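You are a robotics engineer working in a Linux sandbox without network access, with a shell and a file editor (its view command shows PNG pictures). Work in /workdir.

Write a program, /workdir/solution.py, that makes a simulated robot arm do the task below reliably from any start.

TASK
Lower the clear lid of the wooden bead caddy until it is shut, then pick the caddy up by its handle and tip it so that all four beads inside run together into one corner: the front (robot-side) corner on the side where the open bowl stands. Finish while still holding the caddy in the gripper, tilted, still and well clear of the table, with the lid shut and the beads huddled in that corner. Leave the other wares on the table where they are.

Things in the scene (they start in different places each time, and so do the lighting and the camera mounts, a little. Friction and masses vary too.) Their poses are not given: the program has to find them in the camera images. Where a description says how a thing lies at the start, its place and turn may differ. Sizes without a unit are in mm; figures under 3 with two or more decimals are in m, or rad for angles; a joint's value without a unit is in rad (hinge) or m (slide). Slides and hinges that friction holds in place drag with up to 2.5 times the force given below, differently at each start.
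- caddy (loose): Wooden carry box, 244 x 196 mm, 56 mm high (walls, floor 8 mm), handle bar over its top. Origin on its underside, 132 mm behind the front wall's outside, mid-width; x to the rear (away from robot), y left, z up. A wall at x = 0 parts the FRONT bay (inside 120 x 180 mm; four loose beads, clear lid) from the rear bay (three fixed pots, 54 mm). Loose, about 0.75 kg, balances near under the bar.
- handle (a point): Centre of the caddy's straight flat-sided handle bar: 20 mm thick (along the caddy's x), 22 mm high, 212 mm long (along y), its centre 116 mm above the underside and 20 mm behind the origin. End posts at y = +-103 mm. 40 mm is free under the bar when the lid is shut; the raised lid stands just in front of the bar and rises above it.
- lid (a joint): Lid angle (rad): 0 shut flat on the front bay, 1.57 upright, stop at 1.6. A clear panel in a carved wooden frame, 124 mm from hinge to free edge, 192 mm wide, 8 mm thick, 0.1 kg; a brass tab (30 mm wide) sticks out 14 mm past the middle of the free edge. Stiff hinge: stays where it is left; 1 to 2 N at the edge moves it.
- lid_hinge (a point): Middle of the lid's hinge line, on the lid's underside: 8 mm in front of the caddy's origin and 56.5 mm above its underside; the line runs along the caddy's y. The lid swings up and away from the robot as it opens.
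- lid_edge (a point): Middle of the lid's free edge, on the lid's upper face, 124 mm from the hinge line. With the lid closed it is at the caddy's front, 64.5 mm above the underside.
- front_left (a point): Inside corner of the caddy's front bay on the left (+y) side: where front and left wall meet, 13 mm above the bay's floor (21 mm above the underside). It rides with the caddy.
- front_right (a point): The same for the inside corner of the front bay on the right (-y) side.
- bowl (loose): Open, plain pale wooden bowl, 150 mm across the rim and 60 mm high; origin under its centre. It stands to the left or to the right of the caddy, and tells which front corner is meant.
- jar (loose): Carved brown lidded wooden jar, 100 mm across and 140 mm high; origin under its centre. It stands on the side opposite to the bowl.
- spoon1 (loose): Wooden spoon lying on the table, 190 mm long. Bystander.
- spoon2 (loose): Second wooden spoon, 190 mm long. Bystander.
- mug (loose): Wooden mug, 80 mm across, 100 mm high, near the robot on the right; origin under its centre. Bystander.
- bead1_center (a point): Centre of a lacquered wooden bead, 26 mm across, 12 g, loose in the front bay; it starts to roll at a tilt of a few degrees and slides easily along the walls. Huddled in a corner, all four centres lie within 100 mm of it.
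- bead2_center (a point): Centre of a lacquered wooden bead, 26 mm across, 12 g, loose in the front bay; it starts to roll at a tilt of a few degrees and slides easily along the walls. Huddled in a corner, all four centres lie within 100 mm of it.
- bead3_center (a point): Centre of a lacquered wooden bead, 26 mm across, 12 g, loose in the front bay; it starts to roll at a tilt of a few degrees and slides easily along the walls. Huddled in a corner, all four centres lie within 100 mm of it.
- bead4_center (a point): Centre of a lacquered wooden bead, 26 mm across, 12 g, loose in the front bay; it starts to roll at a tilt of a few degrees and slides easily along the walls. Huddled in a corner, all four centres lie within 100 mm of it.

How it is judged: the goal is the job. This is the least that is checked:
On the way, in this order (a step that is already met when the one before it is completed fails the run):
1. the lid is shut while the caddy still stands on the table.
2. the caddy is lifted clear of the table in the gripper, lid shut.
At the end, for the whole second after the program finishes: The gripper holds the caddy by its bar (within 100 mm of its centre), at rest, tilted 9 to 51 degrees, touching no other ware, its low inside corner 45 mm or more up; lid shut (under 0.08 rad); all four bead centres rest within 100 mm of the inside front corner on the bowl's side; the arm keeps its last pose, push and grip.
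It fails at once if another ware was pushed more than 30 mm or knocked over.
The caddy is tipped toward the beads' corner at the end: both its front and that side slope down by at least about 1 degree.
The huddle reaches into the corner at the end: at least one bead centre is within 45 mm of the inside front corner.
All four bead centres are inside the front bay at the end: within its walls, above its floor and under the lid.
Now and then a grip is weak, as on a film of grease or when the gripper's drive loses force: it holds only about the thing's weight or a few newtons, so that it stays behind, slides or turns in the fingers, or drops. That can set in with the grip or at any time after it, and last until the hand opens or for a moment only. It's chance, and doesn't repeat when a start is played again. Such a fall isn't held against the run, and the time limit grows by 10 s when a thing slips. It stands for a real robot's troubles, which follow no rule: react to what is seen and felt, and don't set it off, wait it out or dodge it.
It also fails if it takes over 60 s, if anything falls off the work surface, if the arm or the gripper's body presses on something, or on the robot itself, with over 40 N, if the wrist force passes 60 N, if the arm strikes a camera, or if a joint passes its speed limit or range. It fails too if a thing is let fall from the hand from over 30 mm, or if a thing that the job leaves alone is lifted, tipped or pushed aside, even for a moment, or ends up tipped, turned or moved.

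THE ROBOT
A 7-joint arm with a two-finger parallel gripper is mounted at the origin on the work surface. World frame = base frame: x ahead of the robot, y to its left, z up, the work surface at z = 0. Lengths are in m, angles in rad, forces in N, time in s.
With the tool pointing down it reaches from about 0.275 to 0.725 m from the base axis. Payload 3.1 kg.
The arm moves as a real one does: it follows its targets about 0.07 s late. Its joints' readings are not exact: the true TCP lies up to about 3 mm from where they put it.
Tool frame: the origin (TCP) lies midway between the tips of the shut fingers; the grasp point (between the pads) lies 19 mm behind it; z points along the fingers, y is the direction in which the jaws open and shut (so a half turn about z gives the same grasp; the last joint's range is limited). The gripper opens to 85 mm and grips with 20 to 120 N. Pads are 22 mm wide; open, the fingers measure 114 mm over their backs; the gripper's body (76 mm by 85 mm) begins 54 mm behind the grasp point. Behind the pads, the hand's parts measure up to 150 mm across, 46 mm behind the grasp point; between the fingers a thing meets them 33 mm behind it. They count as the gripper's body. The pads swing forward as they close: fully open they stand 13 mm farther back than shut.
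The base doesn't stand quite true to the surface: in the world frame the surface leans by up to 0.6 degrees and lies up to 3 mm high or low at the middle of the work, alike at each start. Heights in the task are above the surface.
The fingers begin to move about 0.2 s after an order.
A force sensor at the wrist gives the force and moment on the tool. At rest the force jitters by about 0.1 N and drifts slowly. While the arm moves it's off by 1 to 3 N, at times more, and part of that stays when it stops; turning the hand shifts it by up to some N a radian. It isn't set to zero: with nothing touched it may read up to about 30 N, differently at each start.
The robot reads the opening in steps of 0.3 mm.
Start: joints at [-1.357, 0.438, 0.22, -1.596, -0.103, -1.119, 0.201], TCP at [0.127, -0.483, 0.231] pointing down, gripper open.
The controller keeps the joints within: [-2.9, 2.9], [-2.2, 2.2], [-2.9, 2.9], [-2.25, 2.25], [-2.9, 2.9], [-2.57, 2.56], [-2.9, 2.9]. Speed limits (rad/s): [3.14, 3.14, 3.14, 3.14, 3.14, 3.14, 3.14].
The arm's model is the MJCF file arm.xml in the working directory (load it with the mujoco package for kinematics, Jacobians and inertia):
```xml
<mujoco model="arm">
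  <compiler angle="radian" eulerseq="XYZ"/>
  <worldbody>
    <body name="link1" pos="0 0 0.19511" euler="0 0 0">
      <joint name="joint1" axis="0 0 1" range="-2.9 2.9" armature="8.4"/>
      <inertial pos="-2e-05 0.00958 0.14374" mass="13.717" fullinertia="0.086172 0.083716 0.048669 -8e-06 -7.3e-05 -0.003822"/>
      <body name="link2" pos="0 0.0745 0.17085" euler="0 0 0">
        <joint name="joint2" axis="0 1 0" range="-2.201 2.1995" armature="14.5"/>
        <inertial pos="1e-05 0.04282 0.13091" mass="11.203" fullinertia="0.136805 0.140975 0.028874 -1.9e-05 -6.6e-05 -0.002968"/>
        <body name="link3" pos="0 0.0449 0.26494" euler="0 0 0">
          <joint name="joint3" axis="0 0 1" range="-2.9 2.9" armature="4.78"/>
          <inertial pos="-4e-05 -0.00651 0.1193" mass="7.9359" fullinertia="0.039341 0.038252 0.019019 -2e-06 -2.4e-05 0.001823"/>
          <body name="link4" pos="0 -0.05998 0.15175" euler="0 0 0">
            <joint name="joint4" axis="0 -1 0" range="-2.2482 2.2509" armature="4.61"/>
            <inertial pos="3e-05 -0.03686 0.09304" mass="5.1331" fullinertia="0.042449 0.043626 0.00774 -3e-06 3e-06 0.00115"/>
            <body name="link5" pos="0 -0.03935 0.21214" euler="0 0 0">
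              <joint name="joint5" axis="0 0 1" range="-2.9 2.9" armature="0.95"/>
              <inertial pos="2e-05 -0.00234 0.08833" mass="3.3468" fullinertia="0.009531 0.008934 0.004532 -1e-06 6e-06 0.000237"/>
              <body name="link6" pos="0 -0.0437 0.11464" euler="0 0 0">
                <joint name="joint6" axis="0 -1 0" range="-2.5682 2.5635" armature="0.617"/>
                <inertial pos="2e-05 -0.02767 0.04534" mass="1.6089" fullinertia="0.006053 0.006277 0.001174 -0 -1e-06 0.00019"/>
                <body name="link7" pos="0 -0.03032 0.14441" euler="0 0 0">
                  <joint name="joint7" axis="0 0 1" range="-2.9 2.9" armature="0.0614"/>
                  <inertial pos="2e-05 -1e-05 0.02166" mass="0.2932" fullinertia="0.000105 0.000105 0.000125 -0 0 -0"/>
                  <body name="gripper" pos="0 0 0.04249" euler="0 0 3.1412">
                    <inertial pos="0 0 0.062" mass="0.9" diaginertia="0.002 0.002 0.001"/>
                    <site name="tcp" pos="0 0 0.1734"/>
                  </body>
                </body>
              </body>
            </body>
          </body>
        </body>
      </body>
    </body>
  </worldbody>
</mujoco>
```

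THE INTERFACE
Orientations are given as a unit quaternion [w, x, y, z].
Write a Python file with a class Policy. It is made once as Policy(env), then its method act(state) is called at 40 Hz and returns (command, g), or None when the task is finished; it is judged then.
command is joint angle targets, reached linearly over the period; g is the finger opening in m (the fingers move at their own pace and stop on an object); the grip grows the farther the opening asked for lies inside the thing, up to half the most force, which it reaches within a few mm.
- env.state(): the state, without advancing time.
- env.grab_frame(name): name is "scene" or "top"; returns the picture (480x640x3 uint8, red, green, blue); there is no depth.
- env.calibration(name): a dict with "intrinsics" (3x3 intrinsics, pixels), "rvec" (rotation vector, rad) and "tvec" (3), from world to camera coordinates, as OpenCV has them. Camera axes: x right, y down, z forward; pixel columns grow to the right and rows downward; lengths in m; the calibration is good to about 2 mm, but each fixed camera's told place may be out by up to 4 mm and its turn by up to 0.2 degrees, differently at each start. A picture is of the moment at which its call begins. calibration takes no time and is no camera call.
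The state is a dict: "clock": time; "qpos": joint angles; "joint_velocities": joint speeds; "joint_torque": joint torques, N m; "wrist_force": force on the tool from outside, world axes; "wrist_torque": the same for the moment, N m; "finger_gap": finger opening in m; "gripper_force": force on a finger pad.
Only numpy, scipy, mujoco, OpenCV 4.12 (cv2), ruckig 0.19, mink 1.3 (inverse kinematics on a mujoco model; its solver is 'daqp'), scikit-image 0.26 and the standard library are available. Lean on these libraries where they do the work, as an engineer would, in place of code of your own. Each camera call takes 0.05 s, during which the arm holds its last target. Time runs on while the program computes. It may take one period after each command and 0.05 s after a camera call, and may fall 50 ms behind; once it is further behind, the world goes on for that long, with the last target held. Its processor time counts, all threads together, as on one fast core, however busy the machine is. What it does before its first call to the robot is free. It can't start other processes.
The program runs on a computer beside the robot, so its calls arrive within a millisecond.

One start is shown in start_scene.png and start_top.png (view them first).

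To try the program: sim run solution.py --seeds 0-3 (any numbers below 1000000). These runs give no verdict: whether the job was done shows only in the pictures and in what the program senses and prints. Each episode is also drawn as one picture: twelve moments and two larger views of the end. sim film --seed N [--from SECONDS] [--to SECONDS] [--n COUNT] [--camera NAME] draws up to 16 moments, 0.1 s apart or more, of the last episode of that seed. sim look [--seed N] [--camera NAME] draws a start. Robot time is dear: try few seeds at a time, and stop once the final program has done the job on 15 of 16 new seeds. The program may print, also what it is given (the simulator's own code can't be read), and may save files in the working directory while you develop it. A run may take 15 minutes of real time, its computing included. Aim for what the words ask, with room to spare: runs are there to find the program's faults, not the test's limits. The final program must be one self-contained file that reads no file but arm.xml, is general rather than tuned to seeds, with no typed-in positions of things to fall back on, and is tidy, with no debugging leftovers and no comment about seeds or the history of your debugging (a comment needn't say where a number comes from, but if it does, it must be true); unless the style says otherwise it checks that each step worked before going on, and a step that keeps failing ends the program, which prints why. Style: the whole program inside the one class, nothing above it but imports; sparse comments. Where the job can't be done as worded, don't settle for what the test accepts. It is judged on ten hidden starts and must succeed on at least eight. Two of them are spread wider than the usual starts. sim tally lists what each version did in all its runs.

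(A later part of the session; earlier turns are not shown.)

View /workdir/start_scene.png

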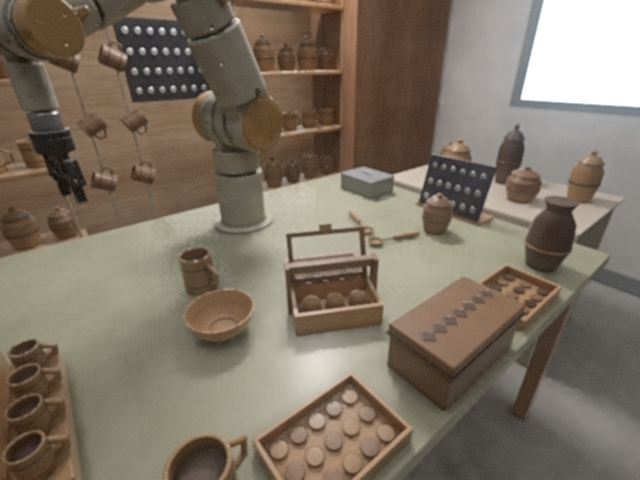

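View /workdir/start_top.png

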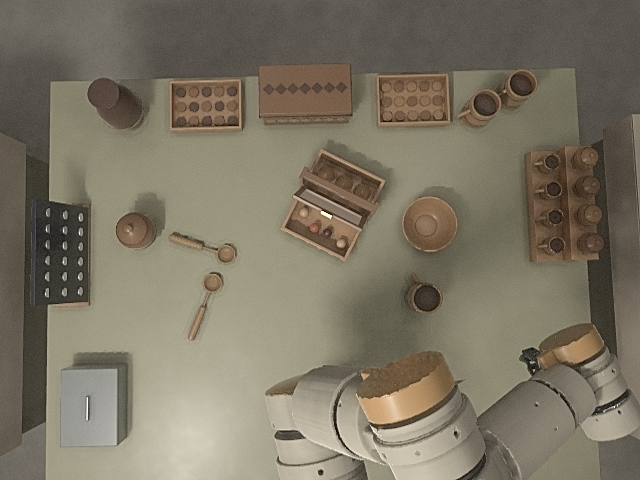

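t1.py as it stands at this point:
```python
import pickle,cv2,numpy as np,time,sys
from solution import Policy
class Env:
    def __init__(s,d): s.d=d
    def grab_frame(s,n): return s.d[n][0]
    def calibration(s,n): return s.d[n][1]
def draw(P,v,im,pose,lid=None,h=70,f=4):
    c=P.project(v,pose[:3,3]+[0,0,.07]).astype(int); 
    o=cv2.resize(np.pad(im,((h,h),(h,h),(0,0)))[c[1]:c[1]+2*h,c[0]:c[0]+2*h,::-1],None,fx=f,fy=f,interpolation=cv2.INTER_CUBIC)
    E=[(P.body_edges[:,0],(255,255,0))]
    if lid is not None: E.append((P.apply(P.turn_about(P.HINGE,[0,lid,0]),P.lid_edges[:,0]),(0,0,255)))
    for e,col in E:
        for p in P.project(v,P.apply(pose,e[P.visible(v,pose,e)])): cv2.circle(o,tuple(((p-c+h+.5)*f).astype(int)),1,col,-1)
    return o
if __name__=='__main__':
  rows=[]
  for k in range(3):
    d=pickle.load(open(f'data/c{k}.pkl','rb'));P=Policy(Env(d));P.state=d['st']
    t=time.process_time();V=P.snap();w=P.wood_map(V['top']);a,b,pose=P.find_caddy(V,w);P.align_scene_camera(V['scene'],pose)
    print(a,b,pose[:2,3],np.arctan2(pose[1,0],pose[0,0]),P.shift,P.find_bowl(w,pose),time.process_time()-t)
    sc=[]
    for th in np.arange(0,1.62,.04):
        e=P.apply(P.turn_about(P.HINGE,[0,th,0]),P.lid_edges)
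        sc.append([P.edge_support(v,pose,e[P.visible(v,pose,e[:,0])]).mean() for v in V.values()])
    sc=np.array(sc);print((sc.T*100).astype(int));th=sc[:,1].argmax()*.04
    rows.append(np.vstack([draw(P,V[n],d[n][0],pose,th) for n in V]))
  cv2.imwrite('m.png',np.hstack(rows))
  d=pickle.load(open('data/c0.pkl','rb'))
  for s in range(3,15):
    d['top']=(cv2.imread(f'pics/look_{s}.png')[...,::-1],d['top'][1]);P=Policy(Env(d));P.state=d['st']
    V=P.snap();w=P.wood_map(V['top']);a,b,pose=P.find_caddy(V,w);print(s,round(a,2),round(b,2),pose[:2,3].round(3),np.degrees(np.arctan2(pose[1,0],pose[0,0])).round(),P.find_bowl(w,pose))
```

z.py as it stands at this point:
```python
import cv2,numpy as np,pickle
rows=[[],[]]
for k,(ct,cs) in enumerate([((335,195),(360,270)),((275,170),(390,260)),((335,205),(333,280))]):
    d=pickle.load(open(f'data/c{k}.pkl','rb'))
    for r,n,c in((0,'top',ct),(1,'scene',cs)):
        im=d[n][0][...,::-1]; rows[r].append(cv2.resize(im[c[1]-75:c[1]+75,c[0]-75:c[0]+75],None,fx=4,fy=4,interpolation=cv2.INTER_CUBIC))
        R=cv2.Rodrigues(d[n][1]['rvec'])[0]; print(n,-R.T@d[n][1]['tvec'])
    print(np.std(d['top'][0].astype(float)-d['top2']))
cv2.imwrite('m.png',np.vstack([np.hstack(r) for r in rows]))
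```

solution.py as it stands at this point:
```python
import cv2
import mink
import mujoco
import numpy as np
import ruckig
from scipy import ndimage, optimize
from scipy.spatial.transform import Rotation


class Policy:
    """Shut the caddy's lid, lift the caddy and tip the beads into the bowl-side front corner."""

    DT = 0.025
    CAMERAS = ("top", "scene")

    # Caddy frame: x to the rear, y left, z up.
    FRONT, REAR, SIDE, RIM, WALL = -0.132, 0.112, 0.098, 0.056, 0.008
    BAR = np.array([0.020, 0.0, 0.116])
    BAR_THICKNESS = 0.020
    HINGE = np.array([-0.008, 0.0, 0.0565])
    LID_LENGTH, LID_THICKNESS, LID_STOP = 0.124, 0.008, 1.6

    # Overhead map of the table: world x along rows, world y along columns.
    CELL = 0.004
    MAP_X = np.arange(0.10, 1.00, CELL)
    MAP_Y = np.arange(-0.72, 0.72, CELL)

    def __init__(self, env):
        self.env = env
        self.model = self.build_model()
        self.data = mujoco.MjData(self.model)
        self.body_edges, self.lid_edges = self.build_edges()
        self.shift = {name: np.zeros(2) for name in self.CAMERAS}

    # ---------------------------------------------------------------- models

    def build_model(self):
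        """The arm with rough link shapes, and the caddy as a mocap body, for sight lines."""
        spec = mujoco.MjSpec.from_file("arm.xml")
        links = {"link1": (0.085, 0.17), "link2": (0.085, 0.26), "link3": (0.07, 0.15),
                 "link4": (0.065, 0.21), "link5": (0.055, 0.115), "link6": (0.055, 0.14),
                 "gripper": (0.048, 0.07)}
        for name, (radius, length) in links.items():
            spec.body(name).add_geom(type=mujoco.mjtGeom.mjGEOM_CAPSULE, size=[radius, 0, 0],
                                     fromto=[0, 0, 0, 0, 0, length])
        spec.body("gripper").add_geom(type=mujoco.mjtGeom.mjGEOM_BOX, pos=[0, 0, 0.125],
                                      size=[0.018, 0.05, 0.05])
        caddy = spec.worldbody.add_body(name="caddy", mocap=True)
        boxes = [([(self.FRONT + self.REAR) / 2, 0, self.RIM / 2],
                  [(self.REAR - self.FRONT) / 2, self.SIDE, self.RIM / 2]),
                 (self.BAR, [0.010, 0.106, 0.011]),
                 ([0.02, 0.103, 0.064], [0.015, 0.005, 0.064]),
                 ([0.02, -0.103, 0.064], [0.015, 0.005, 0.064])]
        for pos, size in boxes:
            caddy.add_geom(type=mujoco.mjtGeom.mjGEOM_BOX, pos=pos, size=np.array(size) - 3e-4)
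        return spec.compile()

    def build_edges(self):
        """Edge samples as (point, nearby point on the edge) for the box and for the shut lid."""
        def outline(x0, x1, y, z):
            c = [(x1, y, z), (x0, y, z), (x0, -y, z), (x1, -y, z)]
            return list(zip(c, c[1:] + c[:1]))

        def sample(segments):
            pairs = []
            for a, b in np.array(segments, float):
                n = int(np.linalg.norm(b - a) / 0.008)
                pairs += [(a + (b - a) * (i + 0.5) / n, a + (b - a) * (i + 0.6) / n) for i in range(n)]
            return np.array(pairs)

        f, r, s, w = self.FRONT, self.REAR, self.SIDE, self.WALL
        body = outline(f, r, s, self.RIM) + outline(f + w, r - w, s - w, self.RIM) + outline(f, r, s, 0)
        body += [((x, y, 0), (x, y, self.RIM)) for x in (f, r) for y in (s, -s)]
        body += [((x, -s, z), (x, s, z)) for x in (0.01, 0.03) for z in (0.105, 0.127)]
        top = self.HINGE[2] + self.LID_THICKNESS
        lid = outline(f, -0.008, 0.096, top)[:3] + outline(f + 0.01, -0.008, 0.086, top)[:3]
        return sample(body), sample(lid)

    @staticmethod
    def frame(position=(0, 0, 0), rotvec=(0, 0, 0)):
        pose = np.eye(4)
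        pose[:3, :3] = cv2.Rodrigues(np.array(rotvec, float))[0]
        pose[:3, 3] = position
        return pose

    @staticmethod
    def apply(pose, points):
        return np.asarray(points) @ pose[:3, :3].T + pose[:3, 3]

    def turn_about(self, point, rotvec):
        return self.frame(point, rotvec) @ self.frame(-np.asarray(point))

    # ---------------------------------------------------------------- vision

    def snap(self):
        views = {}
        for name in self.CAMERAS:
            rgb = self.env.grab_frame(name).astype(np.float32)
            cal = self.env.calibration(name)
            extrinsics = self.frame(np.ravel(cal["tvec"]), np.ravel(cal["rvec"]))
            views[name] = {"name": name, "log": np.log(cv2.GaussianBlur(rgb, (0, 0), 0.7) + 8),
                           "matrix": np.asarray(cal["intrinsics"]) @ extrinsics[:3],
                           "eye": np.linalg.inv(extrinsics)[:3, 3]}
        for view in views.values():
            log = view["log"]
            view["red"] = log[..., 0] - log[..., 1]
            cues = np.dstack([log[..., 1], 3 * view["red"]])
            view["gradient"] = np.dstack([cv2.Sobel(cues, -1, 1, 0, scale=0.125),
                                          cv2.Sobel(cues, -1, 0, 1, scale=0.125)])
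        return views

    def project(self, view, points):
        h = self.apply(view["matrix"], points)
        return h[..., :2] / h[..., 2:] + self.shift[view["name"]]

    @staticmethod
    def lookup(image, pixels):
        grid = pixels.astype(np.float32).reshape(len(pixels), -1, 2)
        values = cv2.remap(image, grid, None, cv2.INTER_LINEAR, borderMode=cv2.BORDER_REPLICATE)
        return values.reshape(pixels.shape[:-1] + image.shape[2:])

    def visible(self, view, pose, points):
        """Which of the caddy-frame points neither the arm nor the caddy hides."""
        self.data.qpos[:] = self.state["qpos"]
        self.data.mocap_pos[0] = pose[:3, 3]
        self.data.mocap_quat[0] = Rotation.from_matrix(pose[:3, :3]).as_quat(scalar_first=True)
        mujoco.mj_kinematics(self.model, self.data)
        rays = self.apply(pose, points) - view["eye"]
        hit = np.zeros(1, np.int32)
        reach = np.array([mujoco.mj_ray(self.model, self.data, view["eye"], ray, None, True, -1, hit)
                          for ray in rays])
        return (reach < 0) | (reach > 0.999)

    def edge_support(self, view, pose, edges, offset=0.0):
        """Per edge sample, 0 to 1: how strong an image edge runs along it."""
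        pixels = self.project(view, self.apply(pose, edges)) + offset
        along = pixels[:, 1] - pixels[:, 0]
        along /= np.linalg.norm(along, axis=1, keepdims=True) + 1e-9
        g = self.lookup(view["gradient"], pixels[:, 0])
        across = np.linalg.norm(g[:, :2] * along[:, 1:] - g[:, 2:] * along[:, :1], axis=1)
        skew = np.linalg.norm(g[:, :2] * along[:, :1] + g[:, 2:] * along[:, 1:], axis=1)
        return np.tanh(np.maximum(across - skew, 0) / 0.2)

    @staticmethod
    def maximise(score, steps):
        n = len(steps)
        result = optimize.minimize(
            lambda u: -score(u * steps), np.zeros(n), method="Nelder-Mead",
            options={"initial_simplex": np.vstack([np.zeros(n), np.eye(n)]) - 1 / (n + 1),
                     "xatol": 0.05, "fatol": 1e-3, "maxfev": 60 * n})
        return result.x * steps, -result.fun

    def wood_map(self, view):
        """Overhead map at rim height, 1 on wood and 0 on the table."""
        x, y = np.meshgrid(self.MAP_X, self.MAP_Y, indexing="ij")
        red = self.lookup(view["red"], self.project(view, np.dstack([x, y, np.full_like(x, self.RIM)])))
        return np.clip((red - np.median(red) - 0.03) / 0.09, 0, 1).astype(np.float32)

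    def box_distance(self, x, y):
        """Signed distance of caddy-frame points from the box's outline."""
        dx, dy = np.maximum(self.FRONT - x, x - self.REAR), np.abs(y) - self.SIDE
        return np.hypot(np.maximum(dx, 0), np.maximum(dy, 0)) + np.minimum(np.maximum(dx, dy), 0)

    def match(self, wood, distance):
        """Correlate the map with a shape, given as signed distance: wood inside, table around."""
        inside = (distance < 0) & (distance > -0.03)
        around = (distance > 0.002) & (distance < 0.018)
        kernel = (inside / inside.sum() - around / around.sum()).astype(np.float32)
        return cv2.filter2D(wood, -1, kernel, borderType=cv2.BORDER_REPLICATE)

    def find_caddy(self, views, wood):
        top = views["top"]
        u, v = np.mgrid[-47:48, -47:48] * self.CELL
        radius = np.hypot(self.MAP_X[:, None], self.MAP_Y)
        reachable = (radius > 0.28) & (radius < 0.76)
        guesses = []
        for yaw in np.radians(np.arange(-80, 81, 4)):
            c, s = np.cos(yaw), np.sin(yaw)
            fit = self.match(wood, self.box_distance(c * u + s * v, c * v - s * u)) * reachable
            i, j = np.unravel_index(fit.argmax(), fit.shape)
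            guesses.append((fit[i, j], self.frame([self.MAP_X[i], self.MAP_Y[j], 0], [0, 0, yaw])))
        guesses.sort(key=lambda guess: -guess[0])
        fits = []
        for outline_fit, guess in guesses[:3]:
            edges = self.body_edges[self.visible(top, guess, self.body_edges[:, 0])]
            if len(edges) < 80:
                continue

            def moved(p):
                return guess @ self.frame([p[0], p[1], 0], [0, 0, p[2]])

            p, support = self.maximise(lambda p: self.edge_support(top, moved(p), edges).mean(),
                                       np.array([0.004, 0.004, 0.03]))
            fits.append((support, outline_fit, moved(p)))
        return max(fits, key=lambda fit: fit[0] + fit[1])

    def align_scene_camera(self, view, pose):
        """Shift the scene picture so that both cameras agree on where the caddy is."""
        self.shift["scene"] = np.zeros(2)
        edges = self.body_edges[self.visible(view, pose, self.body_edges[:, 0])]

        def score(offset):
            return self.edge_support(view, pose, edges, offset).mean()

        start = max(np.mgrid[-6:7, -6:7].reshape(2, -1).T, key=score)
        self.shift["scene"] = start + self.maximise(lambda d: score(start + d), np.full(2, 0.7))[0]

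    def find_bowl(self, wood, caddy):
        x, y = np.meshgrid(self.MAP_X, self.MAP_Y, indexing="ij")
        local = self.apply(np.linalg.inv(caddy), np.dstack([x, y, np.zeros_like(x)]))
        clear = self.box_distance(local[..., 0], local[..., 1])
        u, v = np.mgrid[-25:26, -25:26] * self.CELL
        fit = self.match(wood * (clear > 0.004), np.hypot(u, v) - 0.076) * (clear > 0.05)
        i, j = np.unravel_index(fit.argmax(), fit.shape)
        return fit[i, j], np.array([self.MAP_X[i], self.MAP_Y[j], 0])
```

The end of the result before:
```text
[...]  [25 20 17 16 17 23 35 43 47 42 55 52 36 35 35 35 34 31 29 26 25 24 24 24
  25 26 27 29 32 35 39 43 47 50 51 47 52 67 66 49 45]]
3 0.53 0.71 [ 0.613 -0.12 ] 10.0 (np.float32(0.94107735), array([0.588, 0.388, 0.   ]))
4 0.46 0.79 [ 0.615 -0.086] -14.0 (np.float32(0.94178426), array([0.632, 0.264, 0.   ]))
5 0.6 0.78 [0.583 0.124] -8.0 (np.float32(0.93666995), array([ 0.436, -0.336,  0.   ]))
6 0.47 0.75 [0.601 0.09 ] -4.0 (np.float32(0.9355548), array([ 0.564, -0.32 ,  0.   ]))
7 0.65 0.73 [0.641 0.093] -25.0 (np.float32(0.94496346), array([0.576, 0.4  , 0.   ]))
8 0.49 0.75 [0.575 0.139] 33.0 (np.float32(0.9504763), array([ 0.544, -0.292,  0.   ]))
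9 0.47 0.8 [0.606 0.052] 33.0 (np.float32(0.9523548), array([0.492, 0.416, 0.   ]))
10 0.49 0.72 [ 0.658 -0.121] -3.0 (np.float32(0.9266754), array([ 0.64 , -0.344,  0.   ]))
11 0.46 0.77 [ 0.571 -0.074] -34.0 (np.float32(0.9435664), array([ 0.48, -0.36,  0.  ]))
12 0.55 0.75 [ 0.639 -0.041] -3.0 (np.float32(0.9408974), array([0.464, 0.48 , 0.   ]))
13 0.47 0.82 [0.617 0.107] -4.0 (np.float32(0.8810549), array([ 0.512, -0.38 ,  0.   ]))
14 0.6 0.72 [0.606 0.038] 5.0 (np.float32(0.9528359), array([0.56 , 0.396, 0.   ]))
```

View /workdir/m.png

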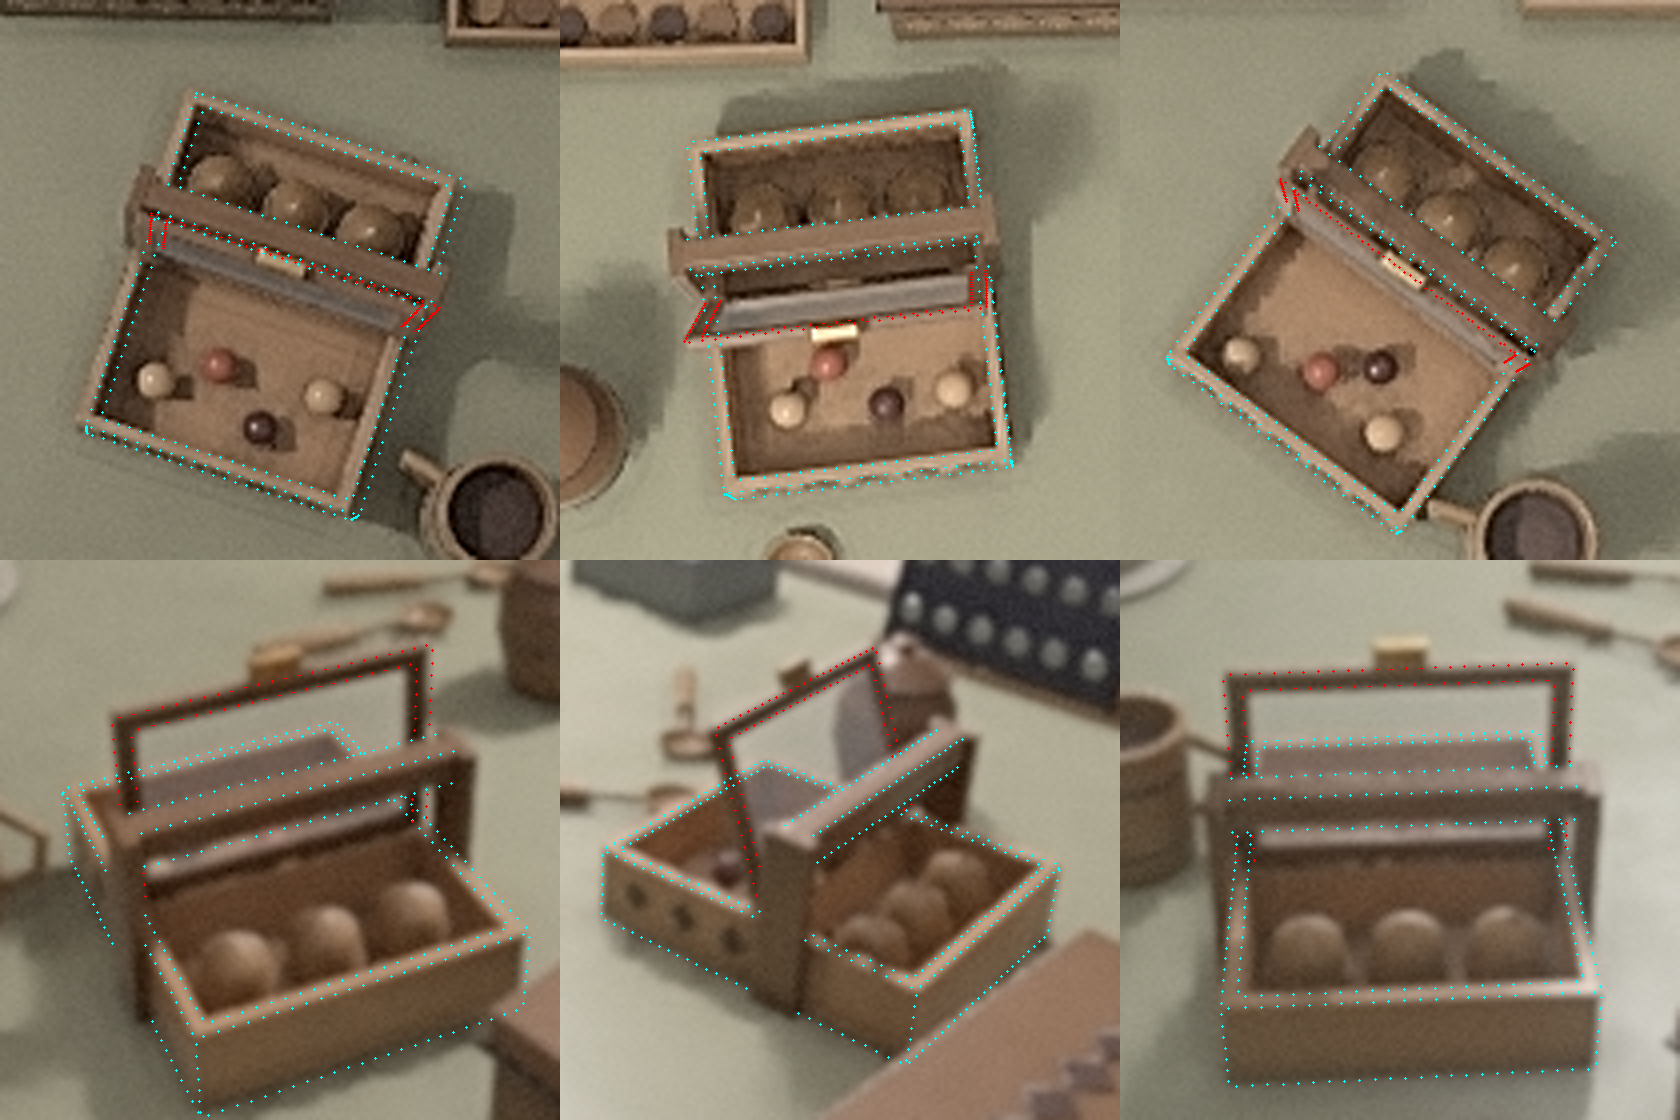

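```bash
cd /workdir; python - <<'E'
s=open('solution.py').read()
a=s.index('    def build_edges'); b=s.index('    @staticmethod\n    def frame')
s=s[:a]+'''    def build_edges(self):
        """Edge samples of the box and the shut lid: point, step along, step onto the wood."""
        def sample(a, b, face):
            a, b = np.array(a, float), np.array(b, float)
            n = int(np.linalg.norm(b - a) / 0.008)
            points = a + (b - a) * (np.arange(n)[:, None] + 0.5) / n
            return np.stack([points, points + (b - a) * 0.1 / n, points + 0.001 * np.array(face)], axis=1)

        def outline(x0, x1, y, z, inward, up=0):
            return [sample((x0, y, z), (x1, y, z), (0, -inward, up)),
                    sample((x0, -y, z), (x1, -y, z), (0, inward, up)),
                    sample((x0, -y, z), (x0, y, z), (inward, 0, up)),
                    sample((x1, -y, z), (x1, y, z), (-inward, 0, up))]

        f, r, s, w = self.FRONT, self.REAR, self.SIDE, self.WALL
        body = outline(f, r, s, self.RIM, 1) + outline(f + w, r - w, s - w, self.RIM, -1)
        body += outline(f, r, s, 0, 1, up=1)
        body += [sample((x, y, 0), (x, y, self.RIM), (-np.sign(x), -np.sign(y), 0))
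                 for x in (f, r) for y in (s, -s)]
        body += [sample(self.BAR + (0.010 * i, -s, 0.011 * k), self.BAR + (0.010 * i, s, 0.011 * k), (-i, 0, -k))
                 for i in (-1, 1) for k in (-1, 1)]
        top = self.HINGE[2] + self.LID_THICKNESS
        lid = outline(f, -w, 0.096, top, 1)[:3] + outline(f + 0.01, -w, 0.086, top, -1)[:3]
        return np.vstack(body), np.vstack(lid)

'''+s[b:]
a=s.index('    def edge_support'); b=s.index('    @staticmethod\n    def maximise')
s=s[:a]+'''    def edge_support(self, view, pose, edges, offset=0.0):
        """Mean evidence, 0 to 1, of image edges that are brighter or redder on the wood's side."""
        pixels = self.project(view, self.apply(pose, edges)) + offset
        along = pixels[:, 1] - pixels[:, 0]
        along /= np.linalg.norm(along, axis=1, keepdims=True) + 1e-9
        normal = along[:, ::-1] * (1, -1)
        normal *= np.sign(np.sum(normal * (pixels[:, 2] - pixels[:, 0]), axis=1, keepdims=True))
        g = self.lookup(view["gradient"], pixels[:, 0]).reshape(-1, 2, 2)
        across = np.maximum(np.einsum("nic,ni->nc", g, normal), 0)
        skew = np.einsum("nic,ni->nc", g, along)
        strength = np.linalg.norm(across, axis=1) - np.linalg.norm(skew, axis=1)
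        return np.tanh(np.maximum(strength, 0) / 0.15).mean()

'''+s[b:]
s=s.replace('''            p, support = self.maximise(lambda p: self.edge_support(top, moved(p), edges).mean(),
                                       np.array([0.004, 0.004, 0.03]))
''','''            p, support = self.maximise(lambda p: self.edge_support(top, moved(p), edges),
                                       steps=[0.003, 0.003, 0.025], spans=[3, 3, 1])
''')
a=s.index('    @staticmethod\n    def maximise'); b=s.index('    def wood_map')
s=s[:a]+'''    @staticmethod
    def maximise(score, steps, spans):
        """Search a grid of +-spans steps around zero, then polish its best point."""
        steps, n = np.array(steps), len(steps)
        grid = np.mgrid[tuple(slice(-k, k + 1) for k in spans)].reshape(n, -1).T
        start = max(grid, key=lambda u: score(u * steps))
        result = optimize.minimize(
            lambda u: -score(u * steps), start, method="Nelder-Mead",
            options={"initial_simplex": start + np.vstack([np.zeros(n), 0.7 * np.eye(n)]),
                     "xatol": 0.05, "fatol": 1e-3, "maxfev": 60 * n})
        return result.x * steps, -result.fun

'''+s[b:]
a=s.index('\n        def score(offset)'); b=s.index('    def find_bowl')
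s=s[:a]+'''        self.shift["scene"], _ = self.maximise(lambda d: self.edge_support(view, pose, edges, d),
                                               steps=[1.0, 1.0], spans=[6, 6])

'''+s[b:]
open('solution.py','w').write(s)
E
sed -i 's/\]).mean() for v/]) for v/; s/\])\]).mean() for v/])]) for v/' t1.py; python t1.py
```

View /workdir/m.png

```text
0.5779409824976807 0.76349133 [ 0.61233858 -0.05226491] -0.30537270606297073 {'top': array([0., 0.]), 'scene': array([-2.0875 , -0.39375])} (np.float32(0.92744195), array([ 0.532, -0.444,  0.   ])) 1.2562058719999998
[[59 55 48 46 50 51 49 44 43 44 41 41 42 41 42 39 40 39 42 42 39 36 34 32
  33 32 28 25 24 23 18 15 14  8 21  3 15 20 25 16 20]
 [12  6  4  8 20 27 31 18 33 31 23 26 26 23 17 11  8  8  9 10 12 13 15 16
  18 19 21 22 23 22 21 19 19 22 29 42 50 45 53 56 40]]
0.6305219951899241 0.7647313 [0.61399632 0.17811572] 0.0969336570733106 {'top': array([0., 0.]), 'scene': array([-0.56711426,  3.56130371])} (np.float32(0.9250353), array([ 0.572, -0.344,  0.   ])) 1.2113776280000002
[[56 54 46 36 39 43 44 39 26 28 26 24 22 20 22 22 19 17 14 14 14 14 13 13
  12 12 12 17 26 28 37 38 15 16 29 28 27 11 14 35 21]
 [25 12  6  5  6  9 11 12 11  9 16 18 17 13 11 15 16 17 17 17 18 18 19 21
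  22 24 26 25 26 34 37 32 24 20 29 25 13  3  2  2  4]]
0.5608407344476762 0.7827329 [ 0.59359522 -0.08803847] -0.6445720770833885 {'top': array([0., 0.]), 'scene': array([-2.12664375, -1.15822525])} (np.float32(0.9568644), array([0.612, 0.38 , 0.   ])) 1.1514656140000001
[[62 60 53 43 46 52 54 51 39 36 38 37 37 36 35 36 35 35 33 32 31 31 30 29
  27 26 25 24 23 21 20 18 17 16 11  4 19 27 23 27  9]
 [20 13 12 12 13 22 35 40 38 23 35 35 26 30 31 30 28 25 22 18 15 14 14 14
  14 14 15 16 18 21 25 30 33 36 37 33 29 36 33 17 29]]
3 0.57 0.71 [ 0.613 -0.12 ] 10.0 (np.float32(0.94107735), array([0.588, 0.388, 0.   ]))
4 0.48 0.79 [ 0.615 -0.086] -14.0 (np.float32(0.94178426), array([0.632, 0.264, 0.   ]))
5 0.66 0.78 [0.583 0.124] -8.0 (np.float32(0.93666995), array([ 0.436, -0.336,  0.   ]))
6 0.52 0.75 [0.601 0.09 ] -4.0 (np.float32(0.9355548), array([ 0.564, -0.32 ,  0.   ]))
7 0.67 0.73 [0.641 0.093] -25.0 (np.float32(0.94496346), array([0.576, 0.4  , 0.   ]))
8 0.53 0.75 [0.575 0.139] 33.0 (np.float32(0.9504763), array([ 0.544, -0.292,  0.   ]))
9 0.53 0.8 [0.606 0.052] 33.0 (np.float32(0.9523548), array([0.492, 0.416, 0.   ]))
10 0.55 0.72 [ 0.658 -0.121] -3.0 (np.float32(0.9266754), array([ 0.64 , -0.344,  0.   ]))
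11 0.5 0.77 [ 0.571 -0.074] -34.0 (np.float32(0.9435664), array([ 0.48, -0.36,  0.  ]))
12 0.59 0.75 [ 0.64  -0.041] -3.0 (np.float32(0.9408974), array([0.464, 0.48 , 0.   ]))
13 0.51 0.82 [0.617 0.107] -4.0 (np.float32(0.8810549), array([ 0.512, -0.38 ,  0.   ]))
14 0.62 0.72 [0.606 0.038] 5.0 (np.float32(0.9528359), array([0.56 , 0.396, 0.   ]))
```

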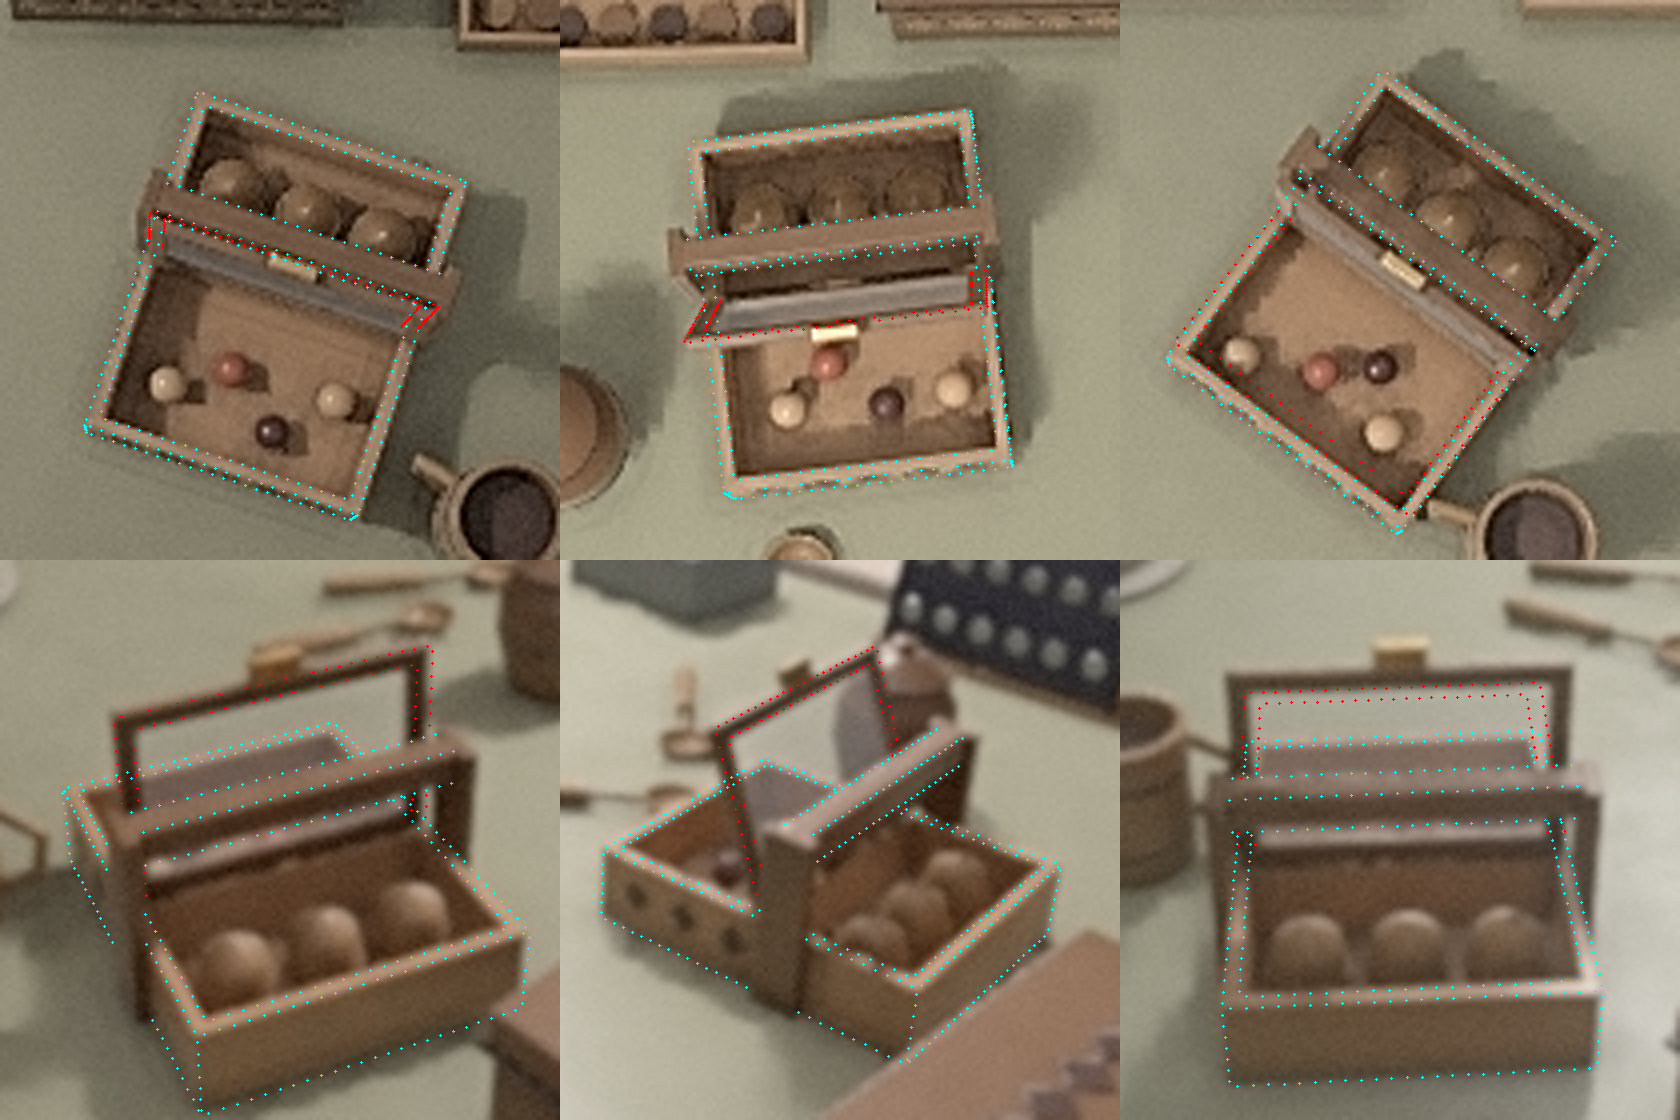

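```bash
cd /workdir; python - <<'E'
s=open('solution.py').read()
s=s.replace('''        self.shift = {name: np.zeros(2) for name in self.CAMERAS}
''','''        self.shift = {name: np.zeros(2) for name in self.CAMERAS}

        self.ik = mink.Configuration(self.model)
        self.tool_task = mink.FrameTask("tcp", "site", position_cost=1.0, orientation_cost=0.1)
        self.posture_task = mink.PostureTask(self.model, cost=[0, 0, 0.004, 0, 0, 0, 0])
        self.posture_task.set_target(np.zeros(7))
        self.limits = [mink.ConfigurationLimit(self.model, gain=0.3),
                       mink.VelocityLimit(self.model, {f"joint{i}": 1.8 for i in range(1, 8)})]

        self.state = self.q = self.target = None
        self.opening = self.OPEN
        self.script = self.run()

    def act(self, state):
        self.state = state
        try:
            next(self.script)
        except StopIteration:
            return None
        except RuntimeError as error:
            print(f"Giving up: {error}")
            return None
        return self.q.copy(), self.opening
''')
s=s.replace('''        return spec.compile()
''','''        # Keeps the elbow up and bent; at full reach the hand leans instead.
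        spec.joint("joint4").range[1] = -0.4
        for joint in spec.joints:
            joint.range += np.array([0.04, -0.04])
        return spec.compile()
''').replace("range[1] = -0.4","range[1] = -0.36")
s=s.replace('''    # Overhead map''','''    OPEN = 0.085
    PAD_DEPTH, PAD_HALF_WIDTH = 0.019, 0.011
    PITCH, ROLL = np.radians(16), np.radians(16)

    # Overhead map''')
s+='''
    def choose_spot(self, caddy):
        """A nearby shift of the caddy, along a free path, to where a fall would hit nothing."""
        u, v = np.mgrid[-47:48, -47:48] * self.CELL
        local = np.dstack([u, v, np.zeros_like(u)]) @ caddy[:3, :3]
        footprint = self.box_distance(local[..., 0], local[..., 1]) < 0.003
        room = cv2.erode(self.room, footprint.astype(np.uint8))
        start = (caddy[:2, 3] - (self.MAP_X[0], self.MAP_Y[0])) / self.CELL
        shifts = np.mgrid[-20:7, -15:16].reshape(2, -1).T * 0.01
        paths = start + np.linspace(0, 1, 20)[:, None, None] * shifts / self.CELL
        clearance = ndimage.map_coordinates(room, np.moveaxis(paths, 2, 0), order=1)
        squeeze = np.minimum(clearance[0], 0.03) - clearance.min(axis=0)
        radius = np.linalg.norm(caddy[:2, 3] + shifts, axis=1)
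        value = (np.minimum(clearance[-1], 0.08) - 10 * np.maximum(squeeze, 0)
                 - 0.15 * np.linalg.norm(shifts, axis=1)
                 - np.maximum(radius - 0.62, 0) - np.maximum(0.47 - radius, 0))
        best = value.argmax()
        return np.append(shifts[best], 0), clearance[-1, best]

    def map_room(self, wood, caddy):
        """Distance from each map cell to the nearest thing other than the caddy."""
        x, y = np.meshgrid(self.MAP_X, self.MAP_Y, indexing="ij")
        local = self.apply(np.linalg.inv(caddy), np.dstack([x, y, np.zeros_like(x)]))
        own = self.box_distance(local[..., 0], local[..., 1]) < 0.012
        own |= (np.abs(local[..., 0]) < 0.08) & (np.abs(local[..., 1]) < 0.135)
        labels, _ = ndimage.label((wood > 0.5) & ~own)
        things = (np.bincount(labels.ravel()) > 40)[labels] & (labels > 0)
        return ndimage.distance_transform_edt(~things).astype(np.float32) * self.CELL

    # ---------------------------------------------------------------- motion

    def tool_pose(self, q=None):
        self.ik.update(self.state["qpos"] if q is None else q)
        return self.ik.get_transform_frame_to_world("tcp", "site").as_matrix()

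    def solve(self, pose, q, iterations=1):
        self.ik.update(q)
        self.tool_task.set_target(mink.SE3.from_matrix(pose))
        for _ in range(iterations):
            velocity = mink.solve_ik(self.ik, [self.tool_task, self.posture_task], self.DT, "daqp",
                                     damping=2e-4, limits=self.limits)
            self.ik.integrate_inplace(velocity, self.DT)
        return self.ik.q.copy()

    def profile(self, start, goal, speed, acceleration):
        n = len(start)
        request = ruckig.InputParameter(n)
        request.current_position, request.target_position = list(start), list(goal)
        request.max_velocity, request.max_acceleration = [speed] * n, [acceleration] * n
        request.max_jerk = [8 * acceleration] * n
        request.synchronization = ruckig.Synchronization.Phase
        trajectory = ruckig.Trajectory(n)
        ruckig.Ruckig(n).calculate(request, trajectory)
        for t in np.arange(self.DT, trajectory.duration + self.DT, self.DT):
            yield np.array(trajectory.at_time(min(t, trajectory.duration))[0])

    def swing(self, goal):
        for self.q in self.profile(self.q, goal, 1.3, 2.5):
            yield
        self.target = self.tool_pose(self.q)

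    def transit(self, pose):
        """Joint-space move between two poses above the wares."""
        azimuth = np.arctan2(pose[1, 3], pose[0, 3])
        twist = np.arctan2(-pose[1, 0], -pose[0, 0])
        seed = np.array([azimuth, 0.6, 0, -1.3, 0, -1.2, (azimuth - twist + np.pi) % (2 * np.pi) - np.pi])
        goal = self.solve(pose, np.clip(seed, *self.model.jnt_range.T), iterations=40)
        if np.linalg.norm(self.tool_pose(goal)[:3, 3] - pose[:3, 3]) > 0.005:
            raise RuntimeError("the caddy is out of reach")
        yield from self.swing(goal)
        self.target = pose

    def follow(self, path, length, speed, stop=None):
        """Move the tool along path(0..1); returns True if stop() cut the move short."""
        length = max(length, 1e-4)
        for (s,) in self.profile([0.0], [length], speed, 0.4):
            if stop and stop():
                return True
            self.target = path(s / length)
            self.q = self.solve(self.target, self.q)
            yield
        return False

    def move(self, goal, speed, stop=None):
        start = self.target
        travel = goal[:3, 3] - start[:3, 3]
        turn = Rotation.from_matrix(goal[:3, :3] @ start[:3, :3].T).as_rotvec()

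        def path(s):
            return self.frame(s * travel) @ self.turn_about(start[:3, 3], s * turn) @ start

        length = max(np.linalg.norm(travel), 0.3 * np.linalg.norm(turn))
        return (yield from self.follow(path, length, speed, stop))

    def move_by(self, offset, speed, stop=None):
        return (yield from self.move(self.frame(offset) @ self.target, speed, stop))

    def wait(self, seconds):
        for _ in range(round(seconds / self.DT)):
            yield

    def rest_force(self):
        yield from self.wait(0.2)
        samples = []
        for _ in range(5):
            samples.append(self.state["wrist_force"])
            yield
        return np.mean(samples, axis=0)

    def pushed(self, rest, limit):
        return lambda: np.linalg.norm(self.state["wrist_force"] - rest) > limit

    def hand_down(self, position, twist=0.0, lean=0.0):
        """Tool pose, fingers down; with no twist the jaws open along y. Lean tips them to +x."""
        return self.frame(position, [0, np.pi - lean, 0]) @ self.frame(rotvec=[0, 0, -twist])

    # ---------------------------------------------------------------- steps

    def survey(self):
        yield from self.wait(0.15)
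        views = self.snap()
        wood = self.wood_map(views["top"])
        support, outline_fit, caddy = self.find_caddy(views, wood)
        self.align_scene_camera(views["scene"], caddy)
        print(support, outline_fit, caddy[:2, 3], np.arctan2(caddy[1, 0], caddy[0, 0]), self.shift["scene"])
        return views, wood, caddy

    def stand_aside(self, caddy):
        """Rise straight up and swing out of the cameras' way."""
        yield from self.move_by([0, 0, 0.16 - self.target[2, 3]], 0.2)
        self.opening = self.OPEN
        inward = -0.06 * self.target[:3, 3] / np.linalg.norm(self.target[:2, 3])
        yield from self.move_by([inward[0], inward[1], 0.08], 0.3)
        azimuth = np.arctan2(caddy[1, 3], caddy[0, 3])
        yield from self.swing(np.array([azimuth - 0.9, 0.4, 0, -1.55, 0, -1.19, 0]))

    def shut_lid(self, caddy):
        """Sweep the lid down with the shut fingertips and press it home; returns the height error."""
        lean = np.radians(15)

        def fingertip(angle, gap=0.0):
            # Sliding a little toward the hinge makes friction press the caddy onto the table.
            radius = np.interp(angle, [0, self.LID_STOP], [0.102, 0.112])
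            contact = self.apply(self.turn_about(self.HINGE, [0, angle, 0]),
                                 self.HINGE + (-radius, 0, self.LID_THICKNESS + gap))
            tip = contact + self.PAD_HALF_WIDTH * np.array([np.cos(lean), 0, np.sin(lean)])
            return caddy @ self.hand_down(tip, lean=lean)

        self.opening = 0.0
        behind = fingertip(self.LID_STOP, gap=0.028)
        yield from self.transit(behind @ self.frame([0, 0, -0.07]))
        rest = yield from self.rest_force()
        blocked = self.pushed(rest, 15)
        if (yield from self.move(behind, 0.12, blocked)):
            return None
        yield from self.move(fingertip(self.LID_STOP), 0.06, blocked)
        sweep = self.LID_STOP - 0.12
        if (yield from self.follow(lambda s: fingertip(self.LID_STOP - s * sweep), 0.11 * sweep, 0.07, blocked)):
            return None
        touched = yield from self.move(fingertip(0, gap=-0.012), 0.012,
                                       lambda: self.state["wrist_force"][2] - rest[2] > 10)
        error = self.tool_pose()[2, 3] - fingertip(0)[2, 3]
        return error if touched else None

    def grasp(self, caddy):
        """Straddle the bar, centre on it by feel so as not to drag the caddy, and grip."""
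        toward = caddy[:2, 3]
        twist = np.pi / 2 if caddy[:2, 1] @ toward > 0 else -np.pi / 2
        pose = caddy @ self.hand_down(self.BAR - (0, 0, self.PAD_DEPTH + 0.002), twist)
        self.opening = 0.06
        yield from self.transit(self.frame([0, 0, 0.07]) @ pose)
        rest = yield from self.rest_force()
        if (yield from self.move(pose, 0.08, self.pushed(rest, 12))):
            return False
        self.opening = 0.046
        yield from self.wait(0.2)
        rest = yield from self.rest_force()
        across = caddy[:3, 0]
        push = 0.0
        while abs(push) < 1.0 and self.opening > 0.012:
            self.opening -= 0.02 * self.DT
            yield
            push = (self.state["wrist_force"] - rest) @ across
        slack = max(self.state["finger_gap"] - self.BAR_THICKNESS, 0) / 2
        print("slack", slack, push)
        self.opening = self.state["finger_gap"]
        yield from self.move_by(np.sign(push) * -slack * across, 0.05)
        self.opening = 0.0
        yield from self.wait(0.7)
        return abs(self.state["finger_gap"] - self.BAR_THICKNESS) < 0.005

    def tipped(self, level, side):
        """The pose of the level caddy tipped toward the corner, about the middle of the box."""
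        turn = np.array([-side * self.ROLL, -self.PITCH, 0])
        pose = level @ self.turn_about([-0.01, 0, self.RIM / 2], turn)
        low = self.apply(pose, [self.FRONT, side * self.SIDE, 0])[2]
        return self.frame([0, 0, 0.06 - low]) @ pose

    def run(self):
        self.q = np.array(self.state["qpos"])
        views, wood, caddy = yield from self.survey()
        _, bowl = self.find_bowl(wood, caddy)
        side = np.sign(bowl[1] - caddy[1, 3])
        self.room = self.map_room(wood, caddy)
        print("lid", (yield from self.shut_lid(caddy)), self.state["clock"])
        yield from self.stand_aside(caddy)
        views, wood, caddy = yield from self.survey()
        shift, room = self.choose_spot(caddy)
        print(shift, room)
        print("grasp", (yield from self.grasp(caddy)), self.state["clock"])
        hold = np.linalg.inv(caddy) @ self.target
        rest = yield from self.rest_force()
        yield from self.move_by([0, 0, 0.025], 0.06)
        print((yield from self.rest_force()) - rest)
        self.snap()
        level = self.frame(shift + (0, 0, 0.05)) @ caddy
        yield from self.move(level @ hold, 0.1)
        yield from self.move(self.tipped(level, side) @ hold, 0.08)
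        yield from self.wait(1.0)
        self.snap()
        yield from self.wait(0.5)
'''
s=s.replace("np.sign(push) * -slack","np.sign(push) * slack")
open('solution.py','w').write(s)
E
cat > wrap.txt <<'E'


import pickle as _p
_Base = Policy
class Policy(_Base):
    def __init__(s, env):
        s._log=[]; s._snaps=[]
        class Rec:
            def grab_frame(r,n):
                im=env.grab_frame(n)
                if n=='top': s._snaps.append({'st':s.state,'target':s.target})
                s._snaps[-1][n]=(im,env.calibration(n)); return im
            def calibration(r,n): return env.calibration(n)
            def state(r): return env.state()
        super().__init__(Rec())
    def act(s, st):
        out=super().act(st)
        s._log.append((st,out))
        if out is None:
            tag='%05d'%(abs(s._log[0][0]['wrist_force'][0]*1e6)%1e5)
            _p.dump((s._log,s._snaps),open(f'data/r{tag}.pkl','wb')); print('log',tag)
        return out
E
cat > dry.py <<'E'
import pickle,numpy as np,time
from solution import Policy
from t1 import Env
for k in range(3):
    d=pickle.load(open(f'data/c{k}.pkl','rb'));P=Policy(Env(d));st=dict(d['st']);L=[]
    while True:
        t=time.process_time();o=P.act(st);t=time.process_time()-t
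        if o is None:break
        v=abs(o[0]-st['qpos']).max()*40
        st=dict(st,qpos=o[0],clock=st['clock']+.025,finger_gap=max(o[1],.02))
        T=P.tool_pose(o[0]);L.append([st['clock'],*T[:3,3],*T[:3,2],v,t,*o[0]])
    L=np.array(L);np.set_printoptions(precision=3,suppress=True,linewidth=200)
    if k==0: print(L[::14])
    print(L[:,7].max(),np.sort(L[:,8])[-8:])
E
python dry.py
```

```text
0.5779409824976807 0.76349133 [ 0.61233858 -0.05226491] -0.30537270606297073 [-2.0875  -0.39375]
Giving up: the caddy is out of reach
[[ 0.025  0.127 -0.48   0.229 -0.001  0.006 -1.     0.     0.    -1.357  0.438  0.221 -1.602 -0.102 -1.119  0.201]]
0.0 [0. 0. 0. 0. 0. 0.]
0.6305219951899241 0.7647313 [0.614 0.178] 0.0969336570733106 [-0.567  3.561]
Giving up: the caddy is out of reach
0.0 [0. 0. 0. 0. 0. 0.]
0.5608407344476762 0.7827329 [ 0.594 -0.088] -0.6445720770833885 [-2.127 -1.158]
Giving up: the caddy is out of reach
0.0 [0. 0. 0. 0. 0. 0.]
```

```bash
cd /workdir; python - <<'E'
s=open('solution.py').read()
s=s.replace("return self.frame(position, [0, np.pi - lean, 0]) @ self.frame(rotvec=[0, 0, -twist])","return self.frame(position, [0, -lean, 0]) @ self.frame(rotvec=[0, 0, twist]) @ np.diag([1, -1, -1, 1])")
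s=s.replace("np.arctan2(-pose[1, 0], -pose[0, 0])","np.arctan2(pose[1, 0], pose[0, 0])")
open('solution.py','w').write(s)
E
python dry.py
```

```text
0.5779409824976807 0.76349133 [ 0.61233858 -0.05226491] -0.30537270606297073 [-2.0875  -0.39375]
lid None 8.800000000000058
0.5779409824976807 0.76349133 [ 0.61233858 -0.05226491] -0.30537270606297073 [-2.0875  -0.39375]
[-0.03  0.08  0.  ] 0.08157873
slack 0.0 -5.2942925889637486e-17
grasp True 18.99999999999999
[0. 0. 0.]
[[ 0.025  0.127 -0.48  ... -0.102 -1.119  0.201]
 [ 0.375  0.143 -0.48  ... -0.101 -1.115  0.206]
 [ 0.725  0.274 -0.453 ... -0.099 -1.074  0.245]
 ...
 [24.175  0.577  0.009 ...  0.289 -0.686 -1.468]
 [24.525  0.577  0.009 ...  0.289 -0.686 -1.468]
 [24.875  0.577  0.009 ...  0.289 -0.686 -1.468]]
1.3000000000000078 [0.002 0.002 0.002 0.003 0.032 0.034 1.132 1.315]
0.6305219951899241 0.7647313 [0.614 0.178] 0.0969336570733106 [-0.567  3.561]
lid None 9.050000000000061
0.6305219951899241 0.7647313 [0.614 0.178] 0.0969336570733106 [-0.567  3.561]
[0. 0. 0.] 0.029359575
slack 0.0 0.0
grasp True 19.224999999999977
[0. 0. 0.]
1.3000000000000078 [0.002 0.002 0.002 0.002 0.034 0.037 1.294 1.295]
0.5608407344476762 0.7827329 [ 0.594 -0.088] -0.6445720770833885 [-2.127 -1.158]
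lid None 8.775000000000057
0.5608407344476762 0.7827329 [ 0.594 -0.088] -0.6445720770833885 [-2.127 -1.158]
[-0.03  0.11  0.  ] 0.07653408
slack 0.0 0.0
grasp True 18.825
[0. 0. 0.]
1.3000000000000078 [0.001 0.002 0.002 0.002 0.026 0.035 1.176 1.251]
```

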